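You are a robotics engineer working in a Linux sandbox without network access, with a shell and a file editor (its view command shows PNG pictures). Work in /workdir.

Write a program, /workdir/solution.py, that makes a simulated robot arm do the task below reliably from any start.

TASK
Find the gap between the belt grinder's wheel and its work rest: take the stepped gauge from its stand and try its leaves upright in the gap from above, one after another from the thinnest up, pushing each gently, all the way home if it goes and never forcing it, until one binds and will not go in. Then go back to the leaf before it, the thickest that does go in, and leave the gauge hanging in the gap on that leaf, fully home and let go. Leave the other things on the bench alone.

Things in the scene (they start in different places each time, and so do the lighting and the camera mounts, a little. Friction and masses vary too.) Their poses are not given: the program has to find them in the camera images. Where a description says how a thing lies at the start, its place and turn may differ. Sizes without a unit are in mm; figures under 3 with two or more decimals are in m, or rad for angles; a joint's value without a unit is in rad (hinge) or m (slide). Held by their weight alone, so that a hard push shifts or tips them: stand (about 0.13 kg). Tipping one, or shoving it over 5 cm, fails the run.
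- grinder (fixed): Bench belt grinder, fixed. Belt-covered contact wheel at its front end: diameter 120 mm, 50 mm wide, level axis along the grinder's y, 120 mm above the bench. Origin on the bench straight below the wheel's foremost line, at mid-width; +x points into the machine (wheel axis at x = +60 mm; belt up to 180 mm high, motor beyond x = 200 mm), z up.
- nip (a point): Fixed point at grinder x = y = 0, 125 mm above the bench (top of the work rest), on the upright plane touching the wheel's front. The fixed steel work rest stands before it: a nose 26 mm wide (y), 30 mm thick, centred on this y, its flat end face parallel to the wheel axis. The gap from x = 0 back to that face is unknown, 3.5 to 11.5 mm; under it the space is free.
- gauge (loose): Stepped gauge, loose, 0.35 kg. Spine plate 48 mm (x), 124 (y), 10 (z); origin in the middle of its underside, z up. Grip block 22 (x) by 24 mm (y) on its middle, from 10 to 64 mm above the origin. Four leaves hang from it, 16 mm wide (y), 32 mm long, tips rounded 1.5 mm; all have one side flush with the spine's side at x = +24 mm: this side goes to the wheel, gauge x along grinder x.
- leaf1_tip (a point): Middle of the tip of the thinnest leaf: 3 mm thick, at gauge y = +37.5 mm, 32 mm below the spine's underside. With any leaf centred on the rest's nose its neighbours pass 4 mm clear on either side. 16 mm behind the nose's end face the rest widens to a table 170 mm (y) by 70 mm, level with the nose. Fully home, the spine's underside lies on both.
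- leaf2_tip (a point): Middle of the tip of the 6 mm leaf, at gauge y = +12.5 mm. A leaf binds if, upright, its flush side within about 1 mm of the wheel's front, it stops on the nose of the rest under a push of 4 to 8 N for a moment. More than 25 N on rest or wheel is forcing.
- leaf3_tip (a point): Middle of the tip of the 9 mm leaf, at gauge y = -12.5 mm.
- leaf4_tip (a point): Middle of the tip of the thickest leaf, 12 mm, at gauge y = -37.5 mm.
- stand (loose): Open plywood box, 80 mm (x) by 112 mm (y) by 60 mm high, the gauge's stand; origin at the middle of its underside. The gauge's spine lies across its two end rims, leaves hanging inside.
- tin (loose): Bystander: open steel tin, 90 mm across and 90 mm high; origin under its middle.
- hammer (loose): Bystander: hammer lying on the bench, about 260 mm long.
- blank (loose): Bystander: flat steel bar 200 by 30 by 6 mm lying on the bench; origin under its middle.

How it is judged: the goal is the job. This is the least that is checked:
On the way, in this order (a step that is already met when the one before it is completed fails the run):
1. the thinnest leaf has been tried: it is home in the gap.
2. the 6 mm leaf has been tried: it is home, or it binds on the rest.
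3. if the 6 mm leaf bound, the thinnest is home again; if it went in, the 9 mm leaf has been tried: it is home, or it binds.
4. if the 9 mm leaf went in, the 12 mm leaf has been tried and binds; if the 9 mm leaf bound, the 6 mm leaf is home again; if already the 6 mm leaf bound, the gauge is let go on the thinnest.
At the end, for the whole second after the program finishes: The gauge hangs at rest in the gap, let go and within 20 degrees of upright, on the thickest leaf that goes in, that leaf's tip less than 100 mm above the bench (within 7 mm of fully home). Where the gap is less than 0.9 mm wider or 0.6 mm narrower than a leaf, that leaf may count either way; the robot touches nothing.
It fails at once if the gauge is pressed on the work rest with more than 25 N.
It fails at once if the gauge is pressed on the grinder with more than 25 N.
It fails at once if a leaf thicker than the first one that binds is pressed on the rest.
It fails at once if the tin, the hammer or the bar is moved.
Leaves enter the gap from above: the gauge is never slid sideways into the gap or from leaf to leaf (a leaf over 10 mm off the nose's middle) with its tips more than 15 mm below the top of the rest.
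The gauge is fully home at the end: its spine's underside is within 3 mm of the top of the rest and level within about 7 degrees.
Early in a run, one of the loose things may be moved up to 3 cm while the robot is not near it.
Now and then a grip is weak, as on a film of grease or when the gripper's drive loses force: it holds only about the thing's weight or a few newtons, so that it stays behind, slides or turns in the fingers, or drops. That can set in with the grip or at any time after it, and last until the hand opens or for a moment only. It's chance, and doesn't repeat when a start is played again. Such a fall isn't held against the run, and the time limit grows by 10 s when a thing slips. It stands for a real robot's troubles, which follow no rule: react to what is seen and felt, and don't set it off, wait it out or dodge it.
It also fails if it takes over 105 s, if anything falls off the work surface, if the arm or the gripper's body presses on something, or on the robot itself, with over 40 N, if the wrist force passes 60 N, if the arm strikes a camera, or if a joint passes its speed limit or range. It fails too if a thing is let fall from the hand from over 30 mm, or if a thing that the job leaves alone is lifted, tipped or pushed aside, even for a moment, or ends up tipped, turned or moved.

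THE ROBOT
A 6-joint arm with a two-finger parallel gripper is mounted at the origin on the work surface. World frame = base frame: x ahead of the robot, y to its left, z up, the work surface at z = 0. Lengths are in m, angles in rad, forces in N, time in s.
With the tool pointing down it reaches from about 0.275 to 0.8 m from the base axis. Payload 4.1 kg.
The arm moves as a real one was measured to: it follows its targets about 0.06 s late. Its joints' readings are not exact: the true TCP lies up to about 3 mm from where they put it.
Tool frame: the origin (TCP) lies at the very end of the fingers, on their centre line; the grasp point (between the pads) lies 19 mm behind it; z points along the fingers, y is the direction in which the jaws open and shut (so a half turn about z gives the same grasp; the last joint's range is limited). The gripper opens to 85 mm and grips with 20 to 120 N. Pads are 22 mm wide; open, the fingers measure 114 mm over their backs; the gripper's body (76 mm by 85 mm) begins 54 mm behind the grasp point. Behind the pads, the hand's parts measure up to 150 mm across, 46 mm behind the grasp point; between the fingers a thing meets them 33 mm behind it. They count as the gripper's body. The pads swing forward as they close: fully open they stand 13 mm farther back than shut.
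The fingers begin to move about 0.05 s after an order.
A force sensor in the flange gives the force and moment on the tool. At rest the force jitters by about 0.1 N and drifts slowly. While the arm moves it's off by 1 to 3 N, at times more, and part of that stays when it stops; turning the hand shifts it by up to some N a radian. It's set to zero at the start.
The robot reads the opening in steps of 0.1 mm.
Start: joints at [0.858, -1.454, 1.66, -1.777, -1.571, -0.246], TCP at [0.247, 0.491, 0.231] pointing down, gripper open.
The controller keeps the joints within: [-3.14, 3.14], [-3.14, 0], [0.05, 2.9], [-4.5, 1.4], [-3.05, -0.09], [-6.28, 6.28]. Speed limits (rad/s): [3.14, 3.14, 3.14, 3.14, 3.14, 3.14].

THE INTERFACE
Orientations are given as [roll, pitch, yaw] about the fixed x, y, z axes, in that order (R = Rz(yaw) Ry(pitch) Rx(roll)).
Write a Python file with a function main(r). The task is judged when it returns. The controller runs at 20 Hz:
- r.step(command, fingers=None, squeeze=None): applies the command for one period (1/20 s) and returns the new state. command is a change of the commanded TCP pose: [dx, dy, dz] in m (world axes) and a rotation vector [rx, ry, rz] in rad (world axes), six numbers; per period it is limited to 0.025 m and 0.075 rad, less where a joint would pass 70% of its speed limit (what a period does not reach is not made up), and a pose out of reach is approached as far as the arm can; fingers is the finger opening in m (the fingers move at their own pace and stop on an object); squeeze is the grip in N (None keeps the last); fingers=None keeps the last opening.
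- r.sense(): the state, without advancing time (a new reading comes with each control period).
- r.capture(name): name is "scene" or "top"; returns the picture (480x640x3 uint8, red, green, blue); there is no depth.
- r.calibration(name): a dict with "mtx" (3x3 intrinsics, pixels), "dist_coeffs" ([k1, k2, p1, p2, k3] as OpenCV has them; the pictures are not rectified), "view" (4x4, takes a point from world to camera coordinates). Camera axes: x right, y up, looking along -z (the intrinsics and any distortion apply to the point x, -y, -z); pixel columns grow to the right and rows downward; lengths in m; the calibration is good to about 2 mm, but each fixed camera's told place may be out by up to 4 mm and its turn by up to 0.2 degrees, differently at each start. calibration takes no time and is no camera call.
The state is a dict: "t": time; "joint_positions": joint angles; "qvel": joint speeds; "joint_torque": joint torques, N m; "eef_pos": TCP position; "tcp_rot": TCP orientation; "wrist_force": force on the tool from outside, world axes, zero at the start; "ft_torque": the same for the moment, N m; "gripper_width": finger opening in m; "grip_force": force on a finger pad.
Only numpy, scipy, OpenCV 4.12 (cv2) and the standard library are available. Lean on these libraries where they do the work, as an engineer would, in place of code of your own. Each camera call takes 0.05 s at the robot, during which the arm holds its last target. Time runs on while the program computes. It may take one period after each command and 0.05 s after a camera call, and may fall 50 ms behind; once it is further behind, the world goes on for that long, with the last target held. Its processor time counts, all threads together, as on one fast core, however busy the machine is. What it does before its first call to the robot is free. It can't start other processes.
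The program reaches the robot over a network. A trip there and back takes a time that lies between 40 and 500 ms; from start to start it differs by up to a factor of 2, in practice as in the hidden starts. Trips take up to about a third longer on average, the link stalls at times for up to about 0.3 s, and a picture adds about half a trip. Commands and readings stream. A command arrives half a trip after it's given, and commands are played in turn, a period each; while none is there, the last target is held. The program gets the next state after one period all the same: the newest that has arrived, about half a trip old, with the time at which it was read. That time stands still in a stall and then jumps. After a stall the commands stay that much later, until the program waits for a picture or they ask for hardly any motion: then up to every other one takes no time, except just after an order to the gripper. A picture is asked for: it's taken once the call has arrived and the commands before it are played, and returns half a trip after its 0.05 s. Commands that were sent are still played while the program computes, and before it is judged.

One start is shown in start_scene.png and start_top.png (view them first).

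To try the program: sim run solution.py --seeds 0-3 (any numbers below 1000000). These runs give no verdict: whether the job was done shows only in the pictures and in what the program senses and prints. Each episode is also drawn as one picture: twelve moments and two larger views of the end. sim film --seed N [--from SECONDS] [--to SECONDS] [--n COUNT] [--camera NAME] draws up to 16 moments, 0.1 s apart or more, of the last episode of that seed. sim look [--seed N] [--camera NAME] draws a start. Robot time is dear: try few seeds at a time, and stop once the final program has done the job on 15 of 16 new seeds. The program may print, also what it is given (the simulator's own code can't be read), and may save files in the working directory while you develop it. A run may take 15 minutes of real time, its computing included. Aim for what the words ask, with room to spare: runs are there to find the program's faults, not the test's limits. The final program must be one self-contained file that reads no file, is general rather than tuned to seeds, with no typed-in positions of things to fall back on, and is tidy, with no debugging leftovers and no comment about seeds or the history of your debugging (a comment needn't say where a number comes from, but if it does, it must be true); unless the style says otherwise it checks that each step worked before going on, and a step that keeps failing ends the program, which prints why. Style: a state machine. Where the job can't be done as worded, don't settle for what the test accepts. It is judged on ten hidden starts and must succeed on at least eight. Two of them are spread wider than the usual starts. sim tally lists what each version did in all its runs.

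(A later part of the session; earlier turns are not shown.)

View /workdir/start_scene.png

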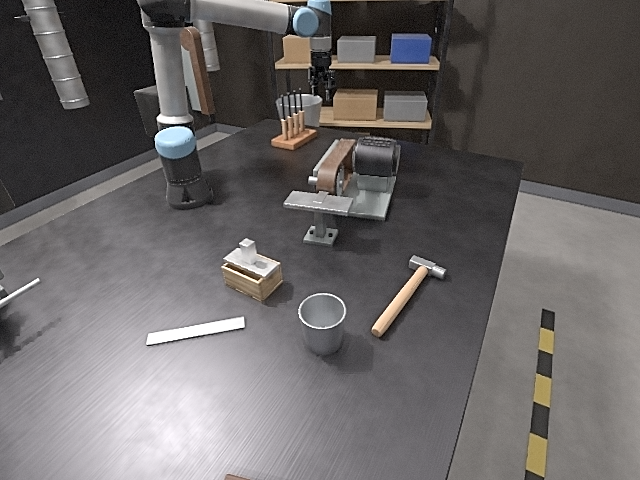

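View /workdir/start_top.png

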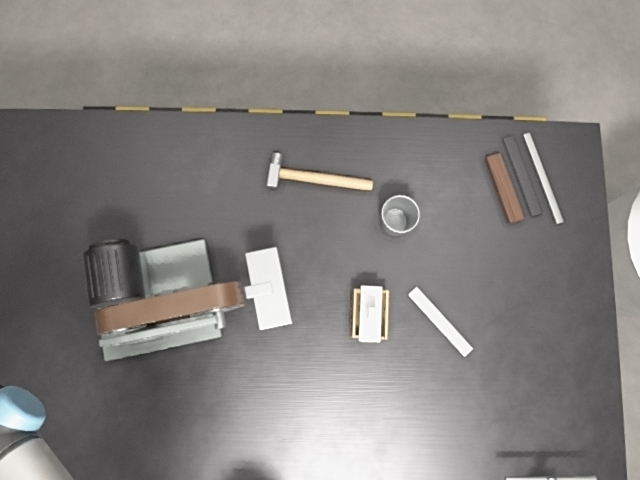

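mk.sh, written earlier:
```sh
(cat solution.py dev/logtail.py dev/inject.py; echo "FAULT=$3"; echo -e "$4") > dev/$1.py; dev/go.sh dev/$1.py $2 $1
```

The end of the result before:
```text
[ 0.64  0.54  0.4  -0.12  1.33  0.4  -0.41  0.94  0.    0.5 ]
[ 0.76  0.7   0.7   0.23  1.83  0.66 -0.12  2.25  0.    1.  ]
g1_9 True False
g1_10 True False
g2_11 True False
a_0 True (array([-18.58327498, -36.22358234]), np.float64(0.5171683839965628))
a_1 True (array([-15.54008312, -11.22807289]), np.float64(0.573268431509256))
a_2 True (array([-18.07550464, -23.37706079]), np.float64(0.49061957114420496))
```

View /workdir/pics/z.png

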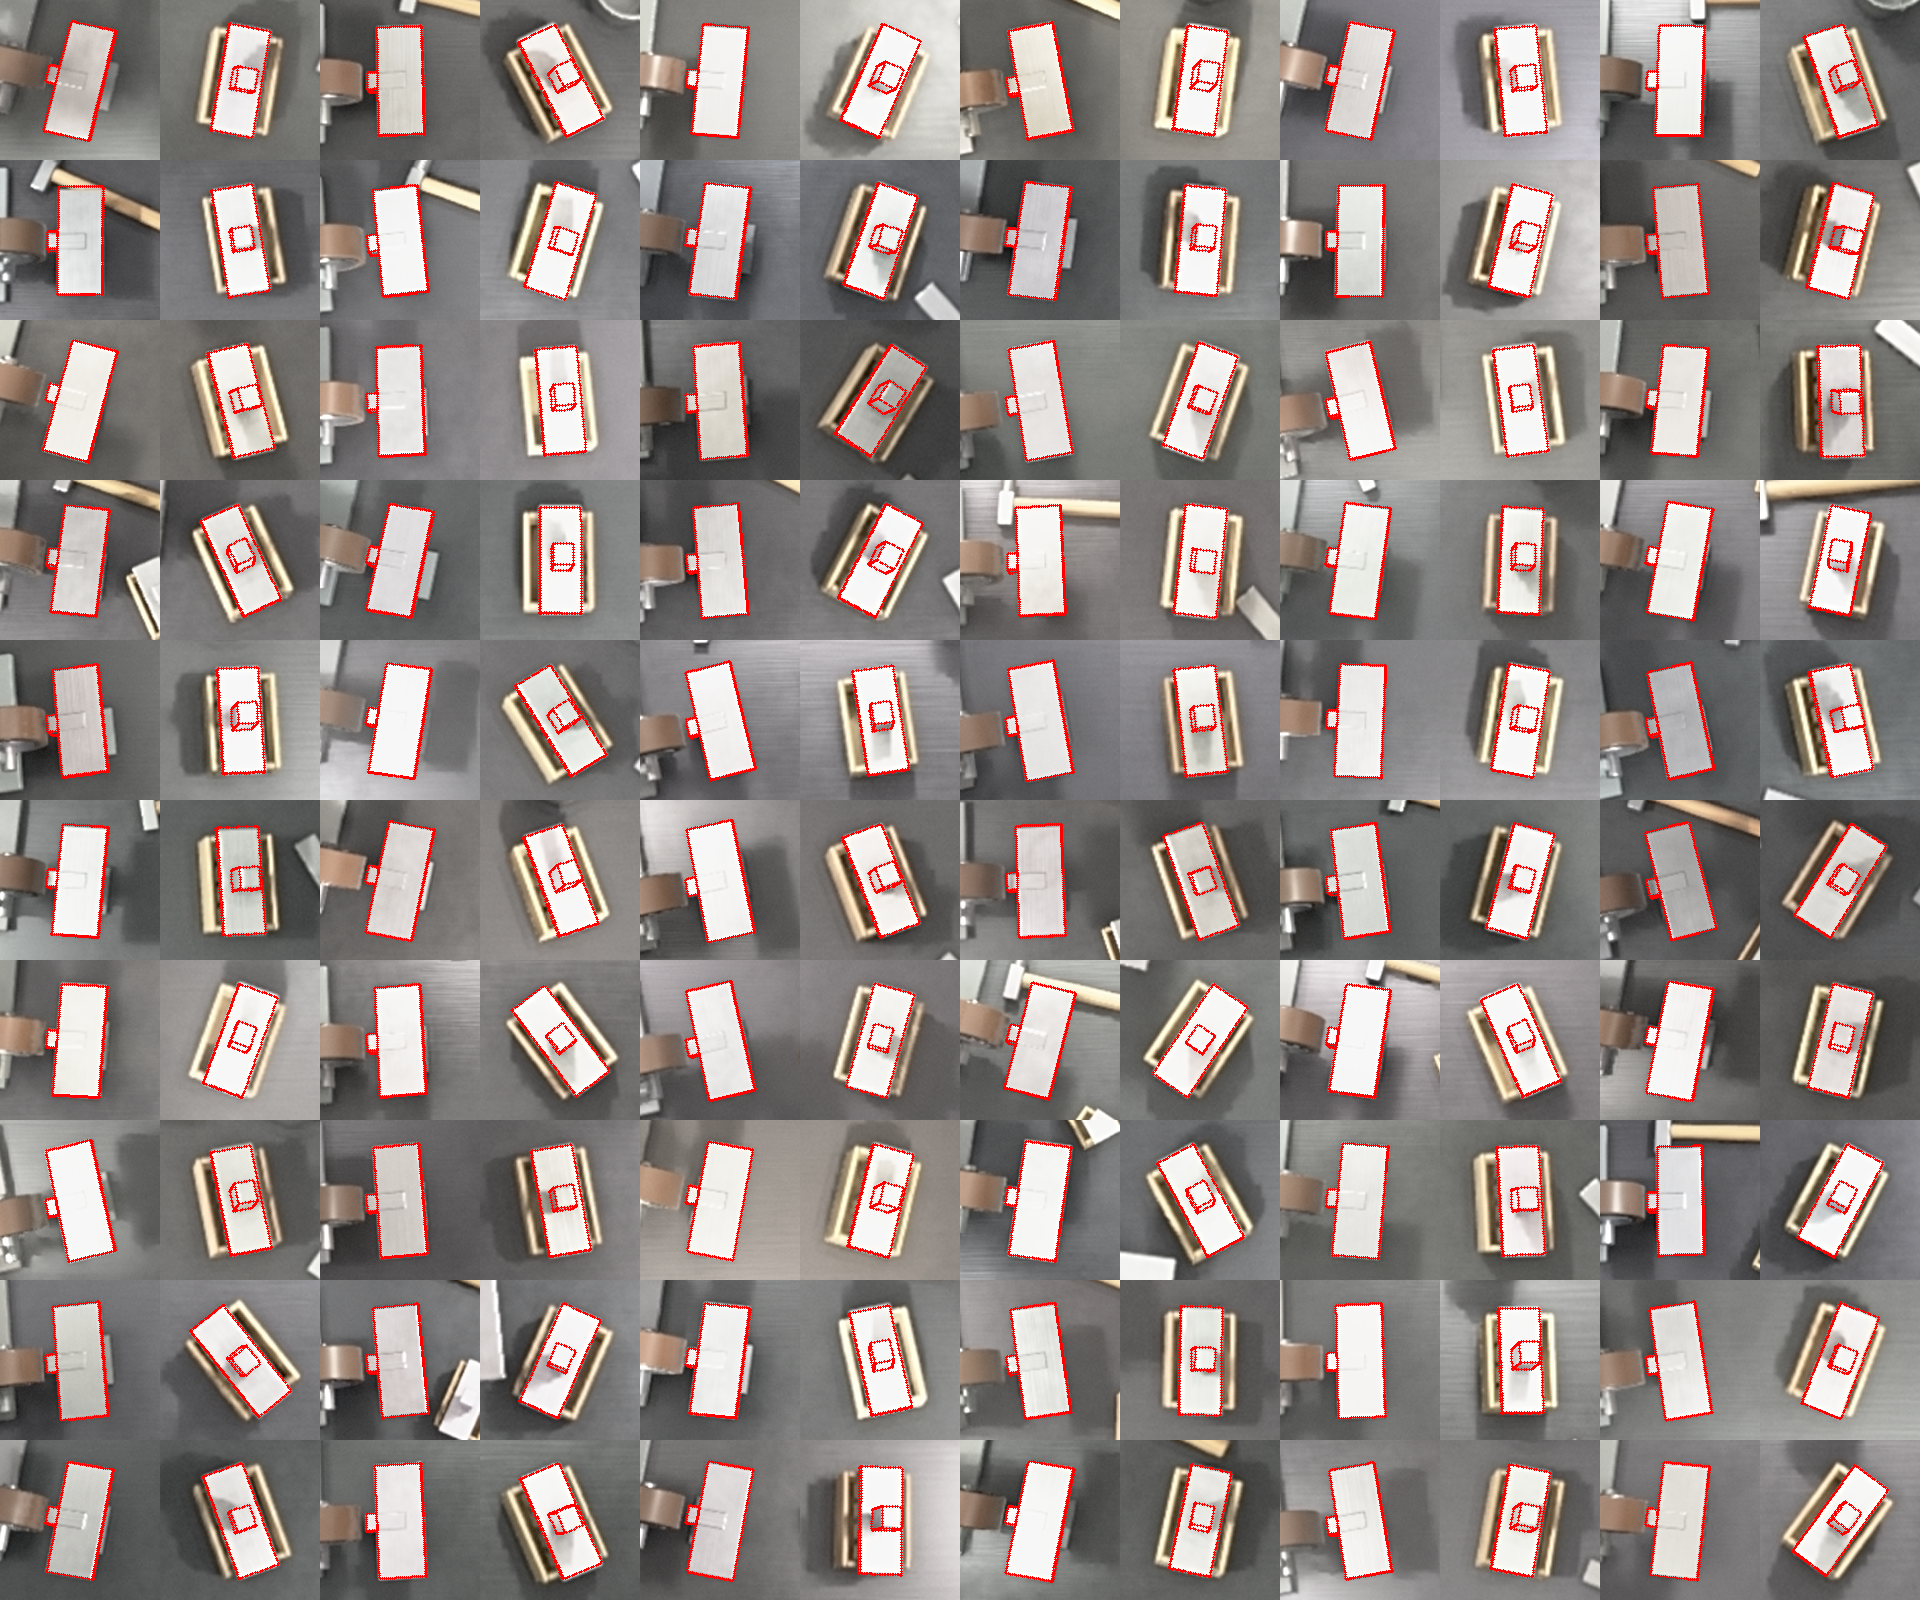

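```bash
cd /workdir; PYTHONPATH=dev python3 - <<'E'
from ed import *
rep("WORKSPACE = ((0.45, 0.0), 0.56) ","WORKSPACE = ((0.45, 0.0), 0.64) ")
rep("def find_gauge_on_stand(view):","def find_gauge_on_stand(view, area):")
rep("np.ptp(SPINE, axis=0)[:2], *WORKSPACE, 60)","np.ptp(SPINE, axis=0)[:2], *area, 60)")
rep("        seen = find_gauge_on_stand(top)\n","        area = WORKSPACE if self.stand is None else (self.stand[:2, 3], 0.14)\n        seen = find_gauge_on_stand(top, area)\n")
rep("MIN_EDGE_SCORE = 0.28","MIN_EDGE_SCORE = 0.36")
save()
E
cat > dev/tl2.py <<'E'
import sys,pickle; sys.path[:0]=['dev','.']
from tv import load
import solution
from solution import *
solution.MIN_EDGE_SCORE=0
for f in ('g1_9','g1_10','g2_11','a_0','a_1','a_2'):
    log,im,J=pickle.load(open(f'data/{f}.pkl','rb')); i=[i for i in im if i[1]=='top'][-1]; v=View(i[2],i[3])
    for a in (WORKSPACE,(J['stand'][:2,3],.14)):
        g=find_gauge_on_stand(v,a); print(f,g is not None and (g[:2,3].round(2),round(Outline(v,g,[SPINE,BLOCK]).score(g),2)),end='  ')
    print()
cal=load(6)['top_cal']; rk=[]
for i in range(100,160):
    v=View(cv2.imread(f'looks/{i}.png')[...,::-1],cal); G=find_gauge_on_stand(v,WORKSPACE); R=find_rest(v)
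    c=find_rectangles(v,.07,(.048,.124),*WORKSPACE,60); d=find_rectangles(v,.125,(.07,.17),*WORKSPACE,60)
    rk.append(([np.linalg.norm((T-G)[:2,3])<.004 for T in c].index(True),[np.linalg.norm((T-R@pose((-.051,0,0)))[:2,3])<.004 for T in d].index(True),Outline(v,G,[SPINE,BLOCK]).score(G)))
print(np.max(rk,0),np.min(rk,0))
E
python3 dev/tl2.py
bash dev/mk.sh h1 13 "('enter',2,30,1,0.026)"; bash dev/mk.sh h2 14 "('lift',1,18,1,0.0245)";  bash dev/mk.sh h3 15 "('feel_wheel',2,22,999,0.0243)"
```

```text
g1_9 (array([0.42, 0.3 ]), np.float64(0.39))  g1_9 False  
g1_10 (array([ 0.52, -0.22]), np.float64(0.48))  g1_10 (array([ 0.52, -0.22]), np.float64(0.48))  
g2_11 (array([ 0.49, -0.13]), np.float64(0.64))  g2_11 (array([ 0.49, -0.13]), np.float64(0.64))  
a_0 (array([0.56, 0.41]), np.float64(0.42))  a_0 False  
a_1 (array([0.32, 0.4 ]), np.float64(0.45))  a_1 (array([ 0.68, -0.25]), np.float64(0.23))  
a_2 (array([0.64, 0.3 ]), np.float64(0.44))  a_2 False  
[0.         0.         0.69933869] [0.         0.         0.53673246]
seed 13: ran (100.89 s, 0.88 s of it while the program computed)
  peaks : {'wrist_N': 17.73, 'joint_speed': 0.49}
  printed:
      24.7 s  feel_wheel: the gauge does not meet the wheel firmly; going to seat
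      46.8 s  the 3 mm leaf is home
      61.6 s  the 6 mm leaf is home
    INJECT 67.075
      67.4 s  enter: the gauge gives way in the fingers; going to seat
      77.0 s  the 9 mm leaf is home
      87.5 s  the 12 mm leaf binds under 5.4 N
      97.7 s  the 9 mm leaf is home
      99.4 s  done: the gauge hangs on the 9 mm leaf
seed 13 drawn, picture: /workdir/pics/film_34_13.png
1 run
seed 14: ran (76.28 s, 1.16 s of it while the program computed)
  peaks : {'wrist_N': 18.36, 'joint_speed': 0.5}
  printed:
    INJECT 16.5583
      17.4 s  lift: the gauge has slipped; going to put_back
      46.7 s  the 3 mm leaf is home
      57.5 s  the 6 mm leaf is home
      64.3 s  the 9 mm leaf binds under 5.1 N
      73.3 s  the 6 mm leaf is home
      74.8 s  done: the gauge hangs on the 6 mm leaf
seed 14 drawn, picture: /workdir/pics/film_35_14.png
1 run
seed 15: ran (71.77 s, 0.86 s of it while the program computed)
  peaks : {'wrist_N': 22.77, 'joint_speed': 0.5}
  printed:
      16.2 s  approach: the gauge has been moved; going to look_again
      40.4 s  the 3 mm leaf is home
    INJECT 42.9583
      43.9 s  feel_wheel: the gauge does not meet the wheel firmly; going to seat
      50.4 s  the 6 mm leaf is home
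      58.5 s  the 9 mm leaf binds under 5.9 N
      68.7 s  the 6 mm leaf is home
      70.4 s  done: the gauge hangs on the 6 mm leaf
seed 15 drawn, picture: /workdir/pics/film_36_15.png
1 run
```

```bash
cd /workdir; python3 dev/w.py 'h?'; python3 dev/show.py h1_13 19.5 25 2;  python3 dev/show.py h1_13 25 62 14; for f in h1_13 h2_14 h3_15; do python3 dev/show.py $f; done; python3 dev/show.py h2_14 17 33 14; python3 dev/pics.py h1_13 h3_15
```

View /workdir/pics/z.png

```text
data/h1_13.pkl drop 0.68 wheel 11.54 [3.3 3.6] ['13.05 approach 25.8 0', '16.24 grasp 22.8 98', '18.52 carry 23.0 94', '39.17 seat 22.8 98', '42.38 regrip 25.3 0', '43.86 regrip 22.8 98', '67.38 enter 25.7 0', '67.42 seat 22.3 87', '67.83 seat 22.0 101', '74.11 regrip 22.8 98']
data/h2_14.pkl drop 0.37 wheel 6.64 [-1.9  4.7] ['15.26 grasp 22.8 98', '16.81 lift 24.3 0', '16.86 lift 22.8 100']
data/h3_15.pkl drop 0.48 wheel 7.02 [0.1 3.3] ['23.73 grasp 22.8 98', '43.26 feel_wheel 24.2 0', '43.31 feel_wheel 24.3 0', '47.44 regrip 22.8 98']
19.52 carry/move [-19.00 -37.50  92.00] [-57.18 -31.30  91.53] [-0.99  0.56 -4.41] [ -29 -271   20] 23.0 94
19.98 feel_wheel/move [-19.04 -37.50  91.54] [-18.95 -37.30  91.45] [-0.95 -0.75 -3.84] [-4 24 27] 23.0 94
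20.09 feel_wheel/move [-19.31 -37.50  87.98] [-18.99 -37.32  91.49] [-1.32 -0.54 -3.70] [ 8 18 18] 23.0 94
20.19 feel_wheel/move [-19.81 -37.50  81.67] [-18.98 -37.31  91.44] [-1.41 -0.58 -3.61] [29 15 26] 23.0 94
20.29 feel_wheel/move [-20.40 -37.50  74.07] [-19.17 -37.40  90.07] [-0.59 -0.74 -3.66] [ 6 -2 20] 23.0 94
20.39 feel_wheel/move [-20.96 -37.50  66.91] [-19.49 -37.39  85.45] [-1.54 -0.65 -4.09] [ 7  0 19] 23.0 94
20.48 feel_wheel/move [-21.36 -37.50  61.83] [-19.97 -37.35  79.12] [-1.18 -1.39 -3.91] [ 7 24 27] 23.0 94
20.59 feel_wheel/move [-21.50 -37.50  60.00] [-20.59 -37.29  70.83] [-0.86 -1.34 -5.22] [-4 16 -2] 23.0 94
20.69 touch/tare/settle/wait [-21.50 -37.50  60.00] [-21.13 -37.24  64.25] [-0.99 -0.47 -4.68] [ 0 18 27] 23.0 94
20.78 touch/tare/settle/wait [-21.50 -37.50  60.00] [-21.42 -37.26  60.49] [-1.41 -0.79 -4.77] [-14  24  31] 23.0 94
20.89 touch/tare/settle/wait [-21.50 -37.50  60.00] [-21.51 -37.22  59.34] [-0.85 -0.60 -4.22] [14 21 25] 23.0 94
20.99 heel/touch/tare/wrench [-21.50 -37.50  60.00] [-21.50 -37.29  59.48] [-0.63 -0.64 -4.01] [ 4 19 24] 23.0 94
21.09 ouch_wheel/touch/creep [-21.25 -37.50  60.00] [-21.50 -37.30  59.50] [-1.01 -0.57 -4.00] [11 22 16] 23.0 94
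21.19 ouch_wheel/touch/creep [-20.75 -37.50  60.00] [-21.47 -37.28  59.49] [-1.16 -0.64 -3.94] [ 1  8 26] 23.0 94
21.29 ouch_wheel/touch/creep [-20.25 -37.50  60.00] [-21.45 -37.28  59.48] [-0.66 -0.72 -4.23] [ 2 32 17] 23.0 94
21.39 ouch_wheel/touch/creep [-20.02 -37.50  60.00] [-21.05 -37.28  59.49] [-0.99 -0.60 -3.53] [ 7 27 20] 23.0 94
21.48 ouch_wheel/touch/creep [-19.58 -37.50  60.00] [-20.60 -37.30  59.51] [-0.65 -0.89 -3.94] [12  9 21] 23.0 94
21.59 ouch_wheel/touch/creep [-19.13 -37.50  60.00] [-20.20 -37.28  59.51] [-0.85 -0.73 -4.13] [-9 28 19] 23.0 94
21.69 ouch_wheel/touch/creep [-18.81 -37.50  60.00] [-19.84 -37.27  59.49] [-1.22 -0.55 -3.87] [-13   5  30] 23.0 94
21.79 ouch_wheel/touch/creep [-18.39 -37.50  60.00] [-19.43 -37.31  59.51] [-1.02 -0.74 -3.84] [ 0 27 23] 23.0 94
21.88 ouch_wheel/touch/creep [-17.95 -37.50  60.00] [-19.02 -37.28  59.53] [-0.75 -0.98 -3.69] [ 1  0 27] 23.0 94
21.99 ouch_wheel/touch/creep [-17.58 -37.50  60.00] [-18.64 -37.30  59.51] [-0.83 -0.96 -3.62] [17 25 31] 23.0 94
22.09 ouch_wheel/touch/creep [-17.21 -37.50  60.00] [-18.23 -37.28  59.50] [-0.94 -0.92 -3.63] [ 3 22 26] 23.0 94
22.18 ouch_wheel/touch/creep [-16.79 -37.50  60.00] [-17.84 -37.30  59.50] [-0.97 -1.52 -4.10] [16 11 42] 23.0 94
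22.29 ouch_wheel/touch/creep [-16.39 -37.50  60.00] [-17.44 -37.28  59.47] [-0.94 -1.03 -3.75] [-1 29 49] 23.0 94
22.38 ouch_wheel/touch/creep [-16.05 -37.50  60.00] [-17.10 -37.31  59.50] [-0.56 -1.26 -3.11] [ 5 30 37] 23.0 94
22.49 ouch_wheel/touch/creep [-15.61 -37.50  60.00] [-16.64 -37.29  59.51] [-1.01 -0.74 -3.58] [11 42 28] 23.0 94
22.59 ouch_wheel/touch/creep [-15.21 -37.50  60.00] [-16.26 -37.28  59.47] [-0.94 -0.68 -3.92] [17 27 22] 23.0 94
22.69 ouch_wheel/touch/creep [-14.84 -37.50  60.00] [-15.90 -37.29  59.50] [-0.88 -0.92 -4.42] [12  5 15] 23.0 94
22.79 ouch_wheel/touch/creep [-14.43 -37.50  60.00] [-15.46 -37.28  59.49] [-0.77 -1.04 -4.08] [ 8 12 40] 23.0 94
22.89 ouch_wheel/touch/creep [-14.01 -37.50  60.00] [-15.06 -37.29  59.50] [-0.70 -1.25 -3.78] [18 23 30] 23.0 94
22.99 ouch_wheel/touch/creep [-13.65 -37.50  60.00] [-14.69 -37.29  59.48] [-0.58 -1.13 -4.48] [15 28 33] 23.0 94
23.07 ouch_wheel/touch/creep [-13.24 -37.50  60.00] [-14.39 -37.28  59.47] [-0.43 -1.17 -4.58] [ 4  0 34] 23.0 94
23.07 ouch_wheel/touch/creep [-13.16 -37.50  60.00] [-14.39 -37.28  59.47] [-0.43 -1.17 -4.58] [ 4  0 34] 23.0 94
23.29 ouch_wheel/touch/creep [-12.91 -37.50  60.00] [-13.64 -37.29  59.51] [-1.03 -0.94 -4.32] [ 6  2 14] 23.0 94
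23.39 ouch_wheel/touch/creep [-12.41 -37.50  60.00] [-13.58 -37.29  59.49] [-1.01 -0.86 -4.67] [ 2 61 14] 23.0 94
23.49 ouch_wheel/touch/creep [-12.09 -37.50  60.00] [-13.14 -37.29  59.50] [-0.77 -0.78 -4.17] [ 7 31  9] 23.0 94
23.59 ouch_wheel/touch/creep [-11.74 -37.50  60.00] [-12.72 -37.29  59.49] [-1.04 -0.59 -4.07] [ 0 17 15] 23.0 94
23.69 ouch_wheel/touch/creep [-11.25 -37.50  60.00] [-12.34 -37.28  59.50] [-1.46 -0.43 -4.26] [-9 16  6] 23.0 94
23.79 ouch_wheel/touch/creep [-10.91 -37.50  60.00] [-11.95 -37.30  59.49] [-1.32 -0.29 -4.62] [22 -4 17] 23.0 94
23.88 ouch_wheel/touch/creep [-10.54 -37.50  60.00] [-11.60 -37.30  59.51] [-1.56 -0.32 -4.43] [25 29 20] 23.0 94
23.99 ouch_wheel/touch/creep [-10.11 -37.50  60.00] [-11.14 -37.28  59.48] [-1.27 -0.18 -4.63] [ 9 -1 14] 23.0 94
24.08 ouch_wheel/touch/creep [ -9.71 -37.50  60.00] [-10.80 -37.28  59.49] [-1.22 -0.48 -4.76] [  6 -22   8] 23.0 94
24.19 ouch_wheel/touch/creep [ -9.36 -37.50  60.00] [-10.41 -37.29  59.49] [-1.27 -0.01 -4.83] [-1  0  9] 23.0 94
24.29 ouch_wheel/touch/creep [ -8.92 -37.50  60.00] [ -9.95 -37.28  59.48] [-0.51 -0.14 -4.65] [ 10 -21  10] 23.0 94
24.39 ouch_wheel/touch/creep [ -8.54 -37.50  60.00] [ -9.65 -37.31  59.53] [-1.95 -0.55 -4.37] [ 28 217  33] 23.0 94
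24.49 ouch_wheel/touch/creep [ -8.29 -37.50  60.00] [ -9.32 -37.31  59.52] [-2.47 -0.38 -3.90] [  7 227  39] 23.0 94
24.58 ouch_wheel/touch/creep [ -7.86 -37.50  60.00] [ -8.91 -37.30  59.50] [-2.23 -0.67 -4.31] [  4 234  30] 23.0 94
24.69 ouch_wheel/touch/creep [ -7.47 -37.50  60.00] [ -8.55 -37.31  59.51] [-2.05 -0.93 -4.57] [  1 225  42] 23.0 94
25.15 eel/rise_to/shift/move [ -7.47 -37.50  60.23] [ -7.57 -37.31  59.53] [-1.74 -0.25 -4.42] [  4 222  29] 23.0 94
25.86 touch/tare/settle/wait [ -8.47 -37.50  66.00] [ -7.89 -37.30  65.51] [-0.64 -0.77 -3.92] [14 17 20] 23.0 94
26.56 ouch_wheel/touch/creep [ -6.78 -37.50  66.00] [ -7.78 -37.29  65.50] [-0.56 -1.10 -3.97] [-5  9 -4] 23.0 94
27.26 ouch_wheel/touch/creep [ -4.01 -37.50  66.00] [ -5.03 -37.31  65.51] [-1.79 -1.03 -3.50] [ 10 257  31] 23.0 94
28.32 seat/lower/sink/creep [ -3.82 -37.50  64.60] [ -3.93 -37.32  64.75] [-1.83 -0.81 -3.26] [ 15 266  28] 23.0 94
29.02 seat/lower/sink/creep [ -3.89 -37.50  63.13] [ -4.01 -37.33  63.24] [-2.10 -0.91 -3.55] [ 22 264  48] 23.0 94
29.73 seat/lower/sink/creep [ -3.94 -37.50  61.58] [ -4.02 -37.30  61.67] [-1.87 -0.95 -4.09] [ 10 257  43] 23.0 94
30.43 seat/lower/sink/creep [ -4.00 -37.50  60.03] [ -4.09 -37.30  60.11] [-1.84 -0.96 -3.79] [ 25 269  49] 23.0 94
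31.12 seat/lower/sink/creep [ -4.06 -37.50  58.47] [ -4.15 -37.32  58.54] [-1.89 -0.70 -3.37] [ -6 274  41] 23.0 94
31.82 seat/lower/sink/creep [ -4.12 -37.50  56.92] [ -4.21 -37.31  57.01] [-2.22 -1.19 -3.88] [-16 295  52] 23.0 94
32.52 seat/lower/sink/creep [ -4.19 -37.50  55.34] [ -4.27 -37.30  55.46] [-1.50 -1.28 -3.28] [ 14 283  38] 23.0 94
33.23 seat/lower/sink/creep [ -4.25 -37.50  53.78] [ -4.36 -37.31  53.88] [-1.47 -0.88 -3.27] [ 19 268  42] 23.0 94
33.92 seat/lower/sink/creep [ -4.31 -37.50  52.21] [ -4.41 -37.30  52.31] [-1.35 -0.63 -3.49] [ -3 280  35] 23.0 94
34.62 seat/lower/sink/creep [ -4.38 -37.50  50.63] [ -4.48 -37.31  50.73] [-1.40 -0.30 -3.84] [ 20 283  14] 23.0 94
35.32 seat/lower/sink/creep [ -4.44 -37.50  49.07] [ -4.52 -37.30  49.17] [-1.75 -0.49 -3.97] [ 16 272  26] 23.0 94
36.02 seat/lower/sink/creep [ -4.51 -37.50  47.53] [ -4.61 -37.30  47.61] [-1.91 -0.98 -4.18] [ -2 290  46] 23.0 94
36.73 seat/lower/sink/creep [ -4.58 -37.50  45.98] [ -4.69 -37.29  46.04] [-2.02 -0.53 -4.34] [  8 285  45] 23.0 94
37.42 seat/lower/sink/creep [ -4.65 -37.50  44.38] [ -4.77 -37.31  44.48] [-1.86 -0.37 -4.10] [ 12 286  30] 23.0 94
38.12 seat/lower/sink/creep [ -4.73 -37.50  42.78] [ -4.84 -37.29  42.92] [-1.88 -0.35 -4.14] [  8 292  17] 23.0 94
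38.83 seat/lower/sink/creep [ -4.81 -37.50  35.84] [ -4.91 -37.28  38.57] [-2.33 -0.93 -3.93] [ -2 318  28] 23.0 94
39.37 seat/lower/sink/creep [ -4.98 -37.50  28.55] [ -5.16 -37.32  32.02] [-2.66 -0.40 -3.88] [ 17 708  64] 22.8 98
40.23 seat/lower/sink/creep [ -5.46 -37.50  25.43] [ -5.73 -37.34  25.28] [-3.82 -1.07 -3.58] [ -22 1025   73] 22.8 98
40.92 seat/lower/sink/creep [ -5.79 -37.50  24.03] [ -5.97 -37.31  24.13] [-2.61 -1.32 -3.55] [  5 585  50] 22.8 98
41.62 seat/lower/sink/creep [ -5.98 -37.50  22.65] [ -6.11 -37.33  22.81] [-2.67 -0.21 -1.11] [301 454  48] 22.8 98
42.33 egrip/set_fingers/wait [ -5.98 -37.50  22.65] [ -6.14 -37.43  22.72] [-2.43  0.39  2.09] [626 394  40] 22.8 99
43.41 regrip/set_fingers [-10.50 -37.50  20.00] [ -5.98 -37.50  22.64] [-0.79 -0.89  0.12] [-2 14 30] 54.9 0
44.11 regrip/shift/move [-10.50 -37.50  23.00] [-10.49 -37.60  20.23] [-0.72 -1.11  2.14] [104 -22  22] 22.8 99
45.17 _home/lower/sink/creep [-10.50 -37.50  22.58] [-10.49 -37.26  22.50] [-1.52 -0.74 -4.47] [10 -5 18] 22.8 98
45.88 _home/lower/sink/creep [-10.50 -37.50  20.91] [-10.49 -37.25  21.03] [-1.10 -1.34 -4.38] [ 1 -5 35] 22.8 98
46.58 home/lower/settle/wait [-10.50 -37.50  20.02] [-10.48 -37.48  20.20] [-1.29 -0.21  3.02] [557  33  44] 22.8 99
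47.27 raw/rise_to/shift/move [-10.50 -37.50  37.47] [-10.50 -37.22  24.00] [-0.59 -0.42 -4.10] [ 6  0 13] 22.8 98
48.34 feel_wheel/move [-10.72 -36.99  60.71] [-10.50 -37.29  60.21] [-0.85 -1.33 -4.44] [ 24 -11  29] 22.8 98
49.04 touch/tare/settle/wait [-21.50 -12.50  60.71] [-21.05 -13.23  60.28] [-0.92 -0.35 -4.11] [112  51  19] 22.8 98
49.74 ouch_wheel/touch/creep [-19.62 -12.50  60.71] [-20.57 -12.28  60.23] [-0.70 -0.67 -4.17] [10 -7  0] 22.8 98
50.44 ouch_wheel/touch/creep [-16.82 -12.50  60.71] [-17.83 -12.28  60.24] [-1.19 -0.28 -4.26] [11 -2  4] 22.8 98
51.14 ouch_wheel/touch/creep [-14.07 -12.50  60.71] [-15.12 -12.28  60.22] [-0.49 -0.52 -4.33] [ 2  8 40] 22.8 98
51.84 ouch_wheel/touch/creep [-11.36 -12.50  60.71] [-12.39 -12.28  60.21] [-1.02 -0.56 -4.46] [28 -5 16] 22.8 98
52.54 ouch_wheel/touch/creep [ -8.62 -12.50  60.71] [ -9.63 -12.28  60.24] [-1.16 -0.60 -4.11] [21  1 17] 22.8 98
53.24 feel_wheel/move [-10.50 -12.50  59.67] [ -7.86 -12.33  60.29] [-5.85  0.50 -3.57] [ 221 1530  -22] 22.8 98
53.94 enter/sink/creep [-10.50 -12.50  54.61] [-10.50 -12.27  54.80] [-0.70 -0.67 -3.96] [ 1  8 35] 22.8 98
54.64 enter/sink/creep [-10.50 -12.50  53.19] [-10.48 -12.26  53.10] [-0.46 -0.91 -3.70] [ 8 -9 11] 22.8 98
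55.34 enter/sink/creep [-10.50 -12.50  52.43] [-10.51 -12.27  52.25] [-1.16 -0.64 -4.60] [  6 -18  32] 22.8 98
56.04 enter/sink/creep [-10.50 -12.50  51.60] [-10.50 -12.28  51.44] [-1.44 -0.75 -3.81] [ 8  4 18] 22.8 98
56.74 enter/sink/creep [-10.50 -12.50  50.30] [-10.50 -12.28  50.48] [-1.28 -0.92 -4.25] [17  8 13] 22.8 98
57.80 _home/lower/sink/creep [-10.50 -12.50  45.07] [-10.50 -12.29  48.04] [-0.69 -0.96 -3.89] [ 9 -4 26] 22.8 98
58.50 _home/lower/sink/creep [-10.50 -12.50  36.13] [-10.50 -12.27  39.10] [-1.13 -0.23 -3.22] [15 26  3] 22.8 98
59.21 _home/lower/sink/creep [-10.50 -12.50  27.30] [-10.49 -12.25  30.05] [-1.22 -0.62 -3.86] [ 0 17 28] 22.8 98
59.91 _home/lower/sink/creep [-10.50 -12.50  22.93] [-10.49 -12.25  22.96] [-1.00 -0.85 -3.99] [ 0 28 10] 22.8 98
60.61 _home/lower/sink/creep [-10.50 -12.50  21.21] [-10.49 -12.24  21.40] [-0.80 -0.30 -4.25] [  8   9 -15] 22.8 98
61.30 home/lower/settle/wait [-10.50 -12.50  19.96] [-10.48 -12.45  20.24] [-1.16  0.54  2.46] [439  -3   8] 22.8 99
survey 0 | feel_rest 16 | approach 5 | grasp 3 | lift 7 | carry 8 | feel_wheel 5 | seat 6 | regrip 5 | push_home 5 | withdraw 5 | feel_wheel 7 | enter 5 | push_home 5 | withdraw 5 | feel_wheel 6 | enter 5 | seat 7 | regrip 5 | push_home 4 | withdraw 5 | feel_wheel 7 | enter 5 | confirm_bind 2 | withdraw 5 | feel_wheel 7 | enter 5 | push_home 5 | release 4
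survey 0 | feel_rest 19 | approach 4 | grasp 3 | lift 6 | put_back 5 | look_again 4 | approach 3 | grasp 3 | lift 6 | carry 5 | feel_wheel 6 | enter 4 | push_home 6 | withdraw 5 | feel_wheel 6 | enter 4 | push_home 5 | withdraw 5 | feel_wheel 6 | enter 4 | confirm_bind 2 | withdraw 4 | feel_wheel 6 | enter 4 | push_home 5 | release 5
survey 0 | feel_rest 22 | approach 4 | look_again 6 | approach 4 | grasp 4 | lift 5 | carry 6 | feel_wheel 6 | enter 3 | push_home 8 | withdraw 8 | feel_wheel 3 | seat 1 | regrip 4 | push_home 9 | withdraw 9 | feel_wheel 6 | enter 4 | confirm_bind 4 | withdraw 4 | feel_wheel 6 | enter 3 | push_home 8 | release 8
17.01 lift/move [-314.60  -67.17   92.00] [-314.60  -67.15   67.10] [ 0.49  0.11 -2.17] [ 13 -17 -15] 22.8 100
18.06 put_back/move [-314.60  -67.24   44.49] [-314.60  -67.25   76.08] [-1.46 -1.39 -1.85] [ 23 -19   1] 22.8 100
19.05 put_back/move [-314.60  -67.24   -5.65] [-314.54  -67.14    4.25] [-0.29 -0.56 -2.68] [16  0  4] 22.8 100
19.75 _back/tare/settle/wait [-314.60  -67.24  -28.00] [-314.49  -67.06  -28.45] [ 0.05 -0.24 -3.02] [ 2 -2 -6] 22.8 100
20.45 _back/lower/sink/creep [-314.60  -67.24  -29.65] [-314.50  -67.09  -29.42] [-0.08  0.08 -3.12] [27 12 12] 22.8 100
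21.15 _back/lower/sink/creep [-314.60  -67.24  -31.54] [-314.49  -67.07  -31.34] [ 0.31 -0.31 -2.74] [14 15 -4] 22.8 100
21.85 _back/lower/sink/creep [-314.60  -67.24  -33.44] [-314.52  -67.08  -33.24] [ 0.00 -0.85 -2.72] [24 15 -9] 22.8 100
22.55 _back/lower/sink/creep [-314.60  -67.24  -35.35] [-314.51  -67.06  -35.15] [-0.08 -0.60 -2.90] [15 11 14] 22.8 100
23.25 _back/lower/sink/creep [-314.60  -67.24  -37.26] [-314.51  -67.09  -37.02] [ 0.11 -0.35 -1.14] [136 -15 -16] 22.8 101
23.95 _back/set_fingers/wait [-314.60  -67.24  -37.38] [-314.61  -67.22  -37.31] [ 0.12 -0.28  0.22] [ 6 -9  1] 27.5 0
24.65 ack/rise_to/shift/move [-314.60  -67.24    7.32] [-314.46  -66.98  -33.06] [-0.63 -1.03 -1.88] [10 -8 13] 54.9 0
25.35 _again/stand_back/move [-296.34  -60.57   93.36] [-314.04  -67.13   92.46] [-1.01 -0.64 -1.01] [-22  98   7] 54.9 0
26.05 _again/stand_back/move [-86.48  16.10 108.93] [-168.32  -13.88  102.84] [-1.58  0.33 -1.13] [-23  52   8] 54.9 0
26.75 _again/stand_back/move [179.96 113.43 128.70] [109.19  87.43 123.53] [-0.40  0.67  0.88] [ 45 -60  15] 54.9 0
28.24 approach [264.81 144.43 135.00] [264.80 144.44 134.98] [-0.01 -0.29 -0.16] [ 0 -5  3] 54.9 0
28.94 approach/move [131.67  95.61 114.33] [197.39 119.61 124.55] [0.88 1.03 0.35] [ 41 -75  -5] 54.9 0
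29.64 approach/move [-145.43   -6.00   71.31] [-60.82  24.84  84.50] [0.56 0.77 1.72] [-1 20 -8] 54.9 0
30.34 approach/move [-311.91  -67.05   45.46] [-286.32  -57.55   49.31] [ 0.20 -0.18 -0.70] [-54 102  -5] 54.9 0
31.04 grasp/move [-314.86  -68.13  -43.69] [-314.88  -68.14  -13.13] [-0.83  0.13  0.49] [ 14  -8 -21] 54.9 0
31.74 grasp/set_fingers/wait [-314.86  -68.13  -45.00] [-314.93  -68.22  -44.80] [ 0.49 -1.17  2.39] [ 62 -15  -9] 22.8 98
32.44 lift/look [-314.86  -68.13    5.00] [-314.83  -68.08   -2.77] [ 1.85 -0.18 -2.99] [ -6  -1 -12] 22.8 98
```

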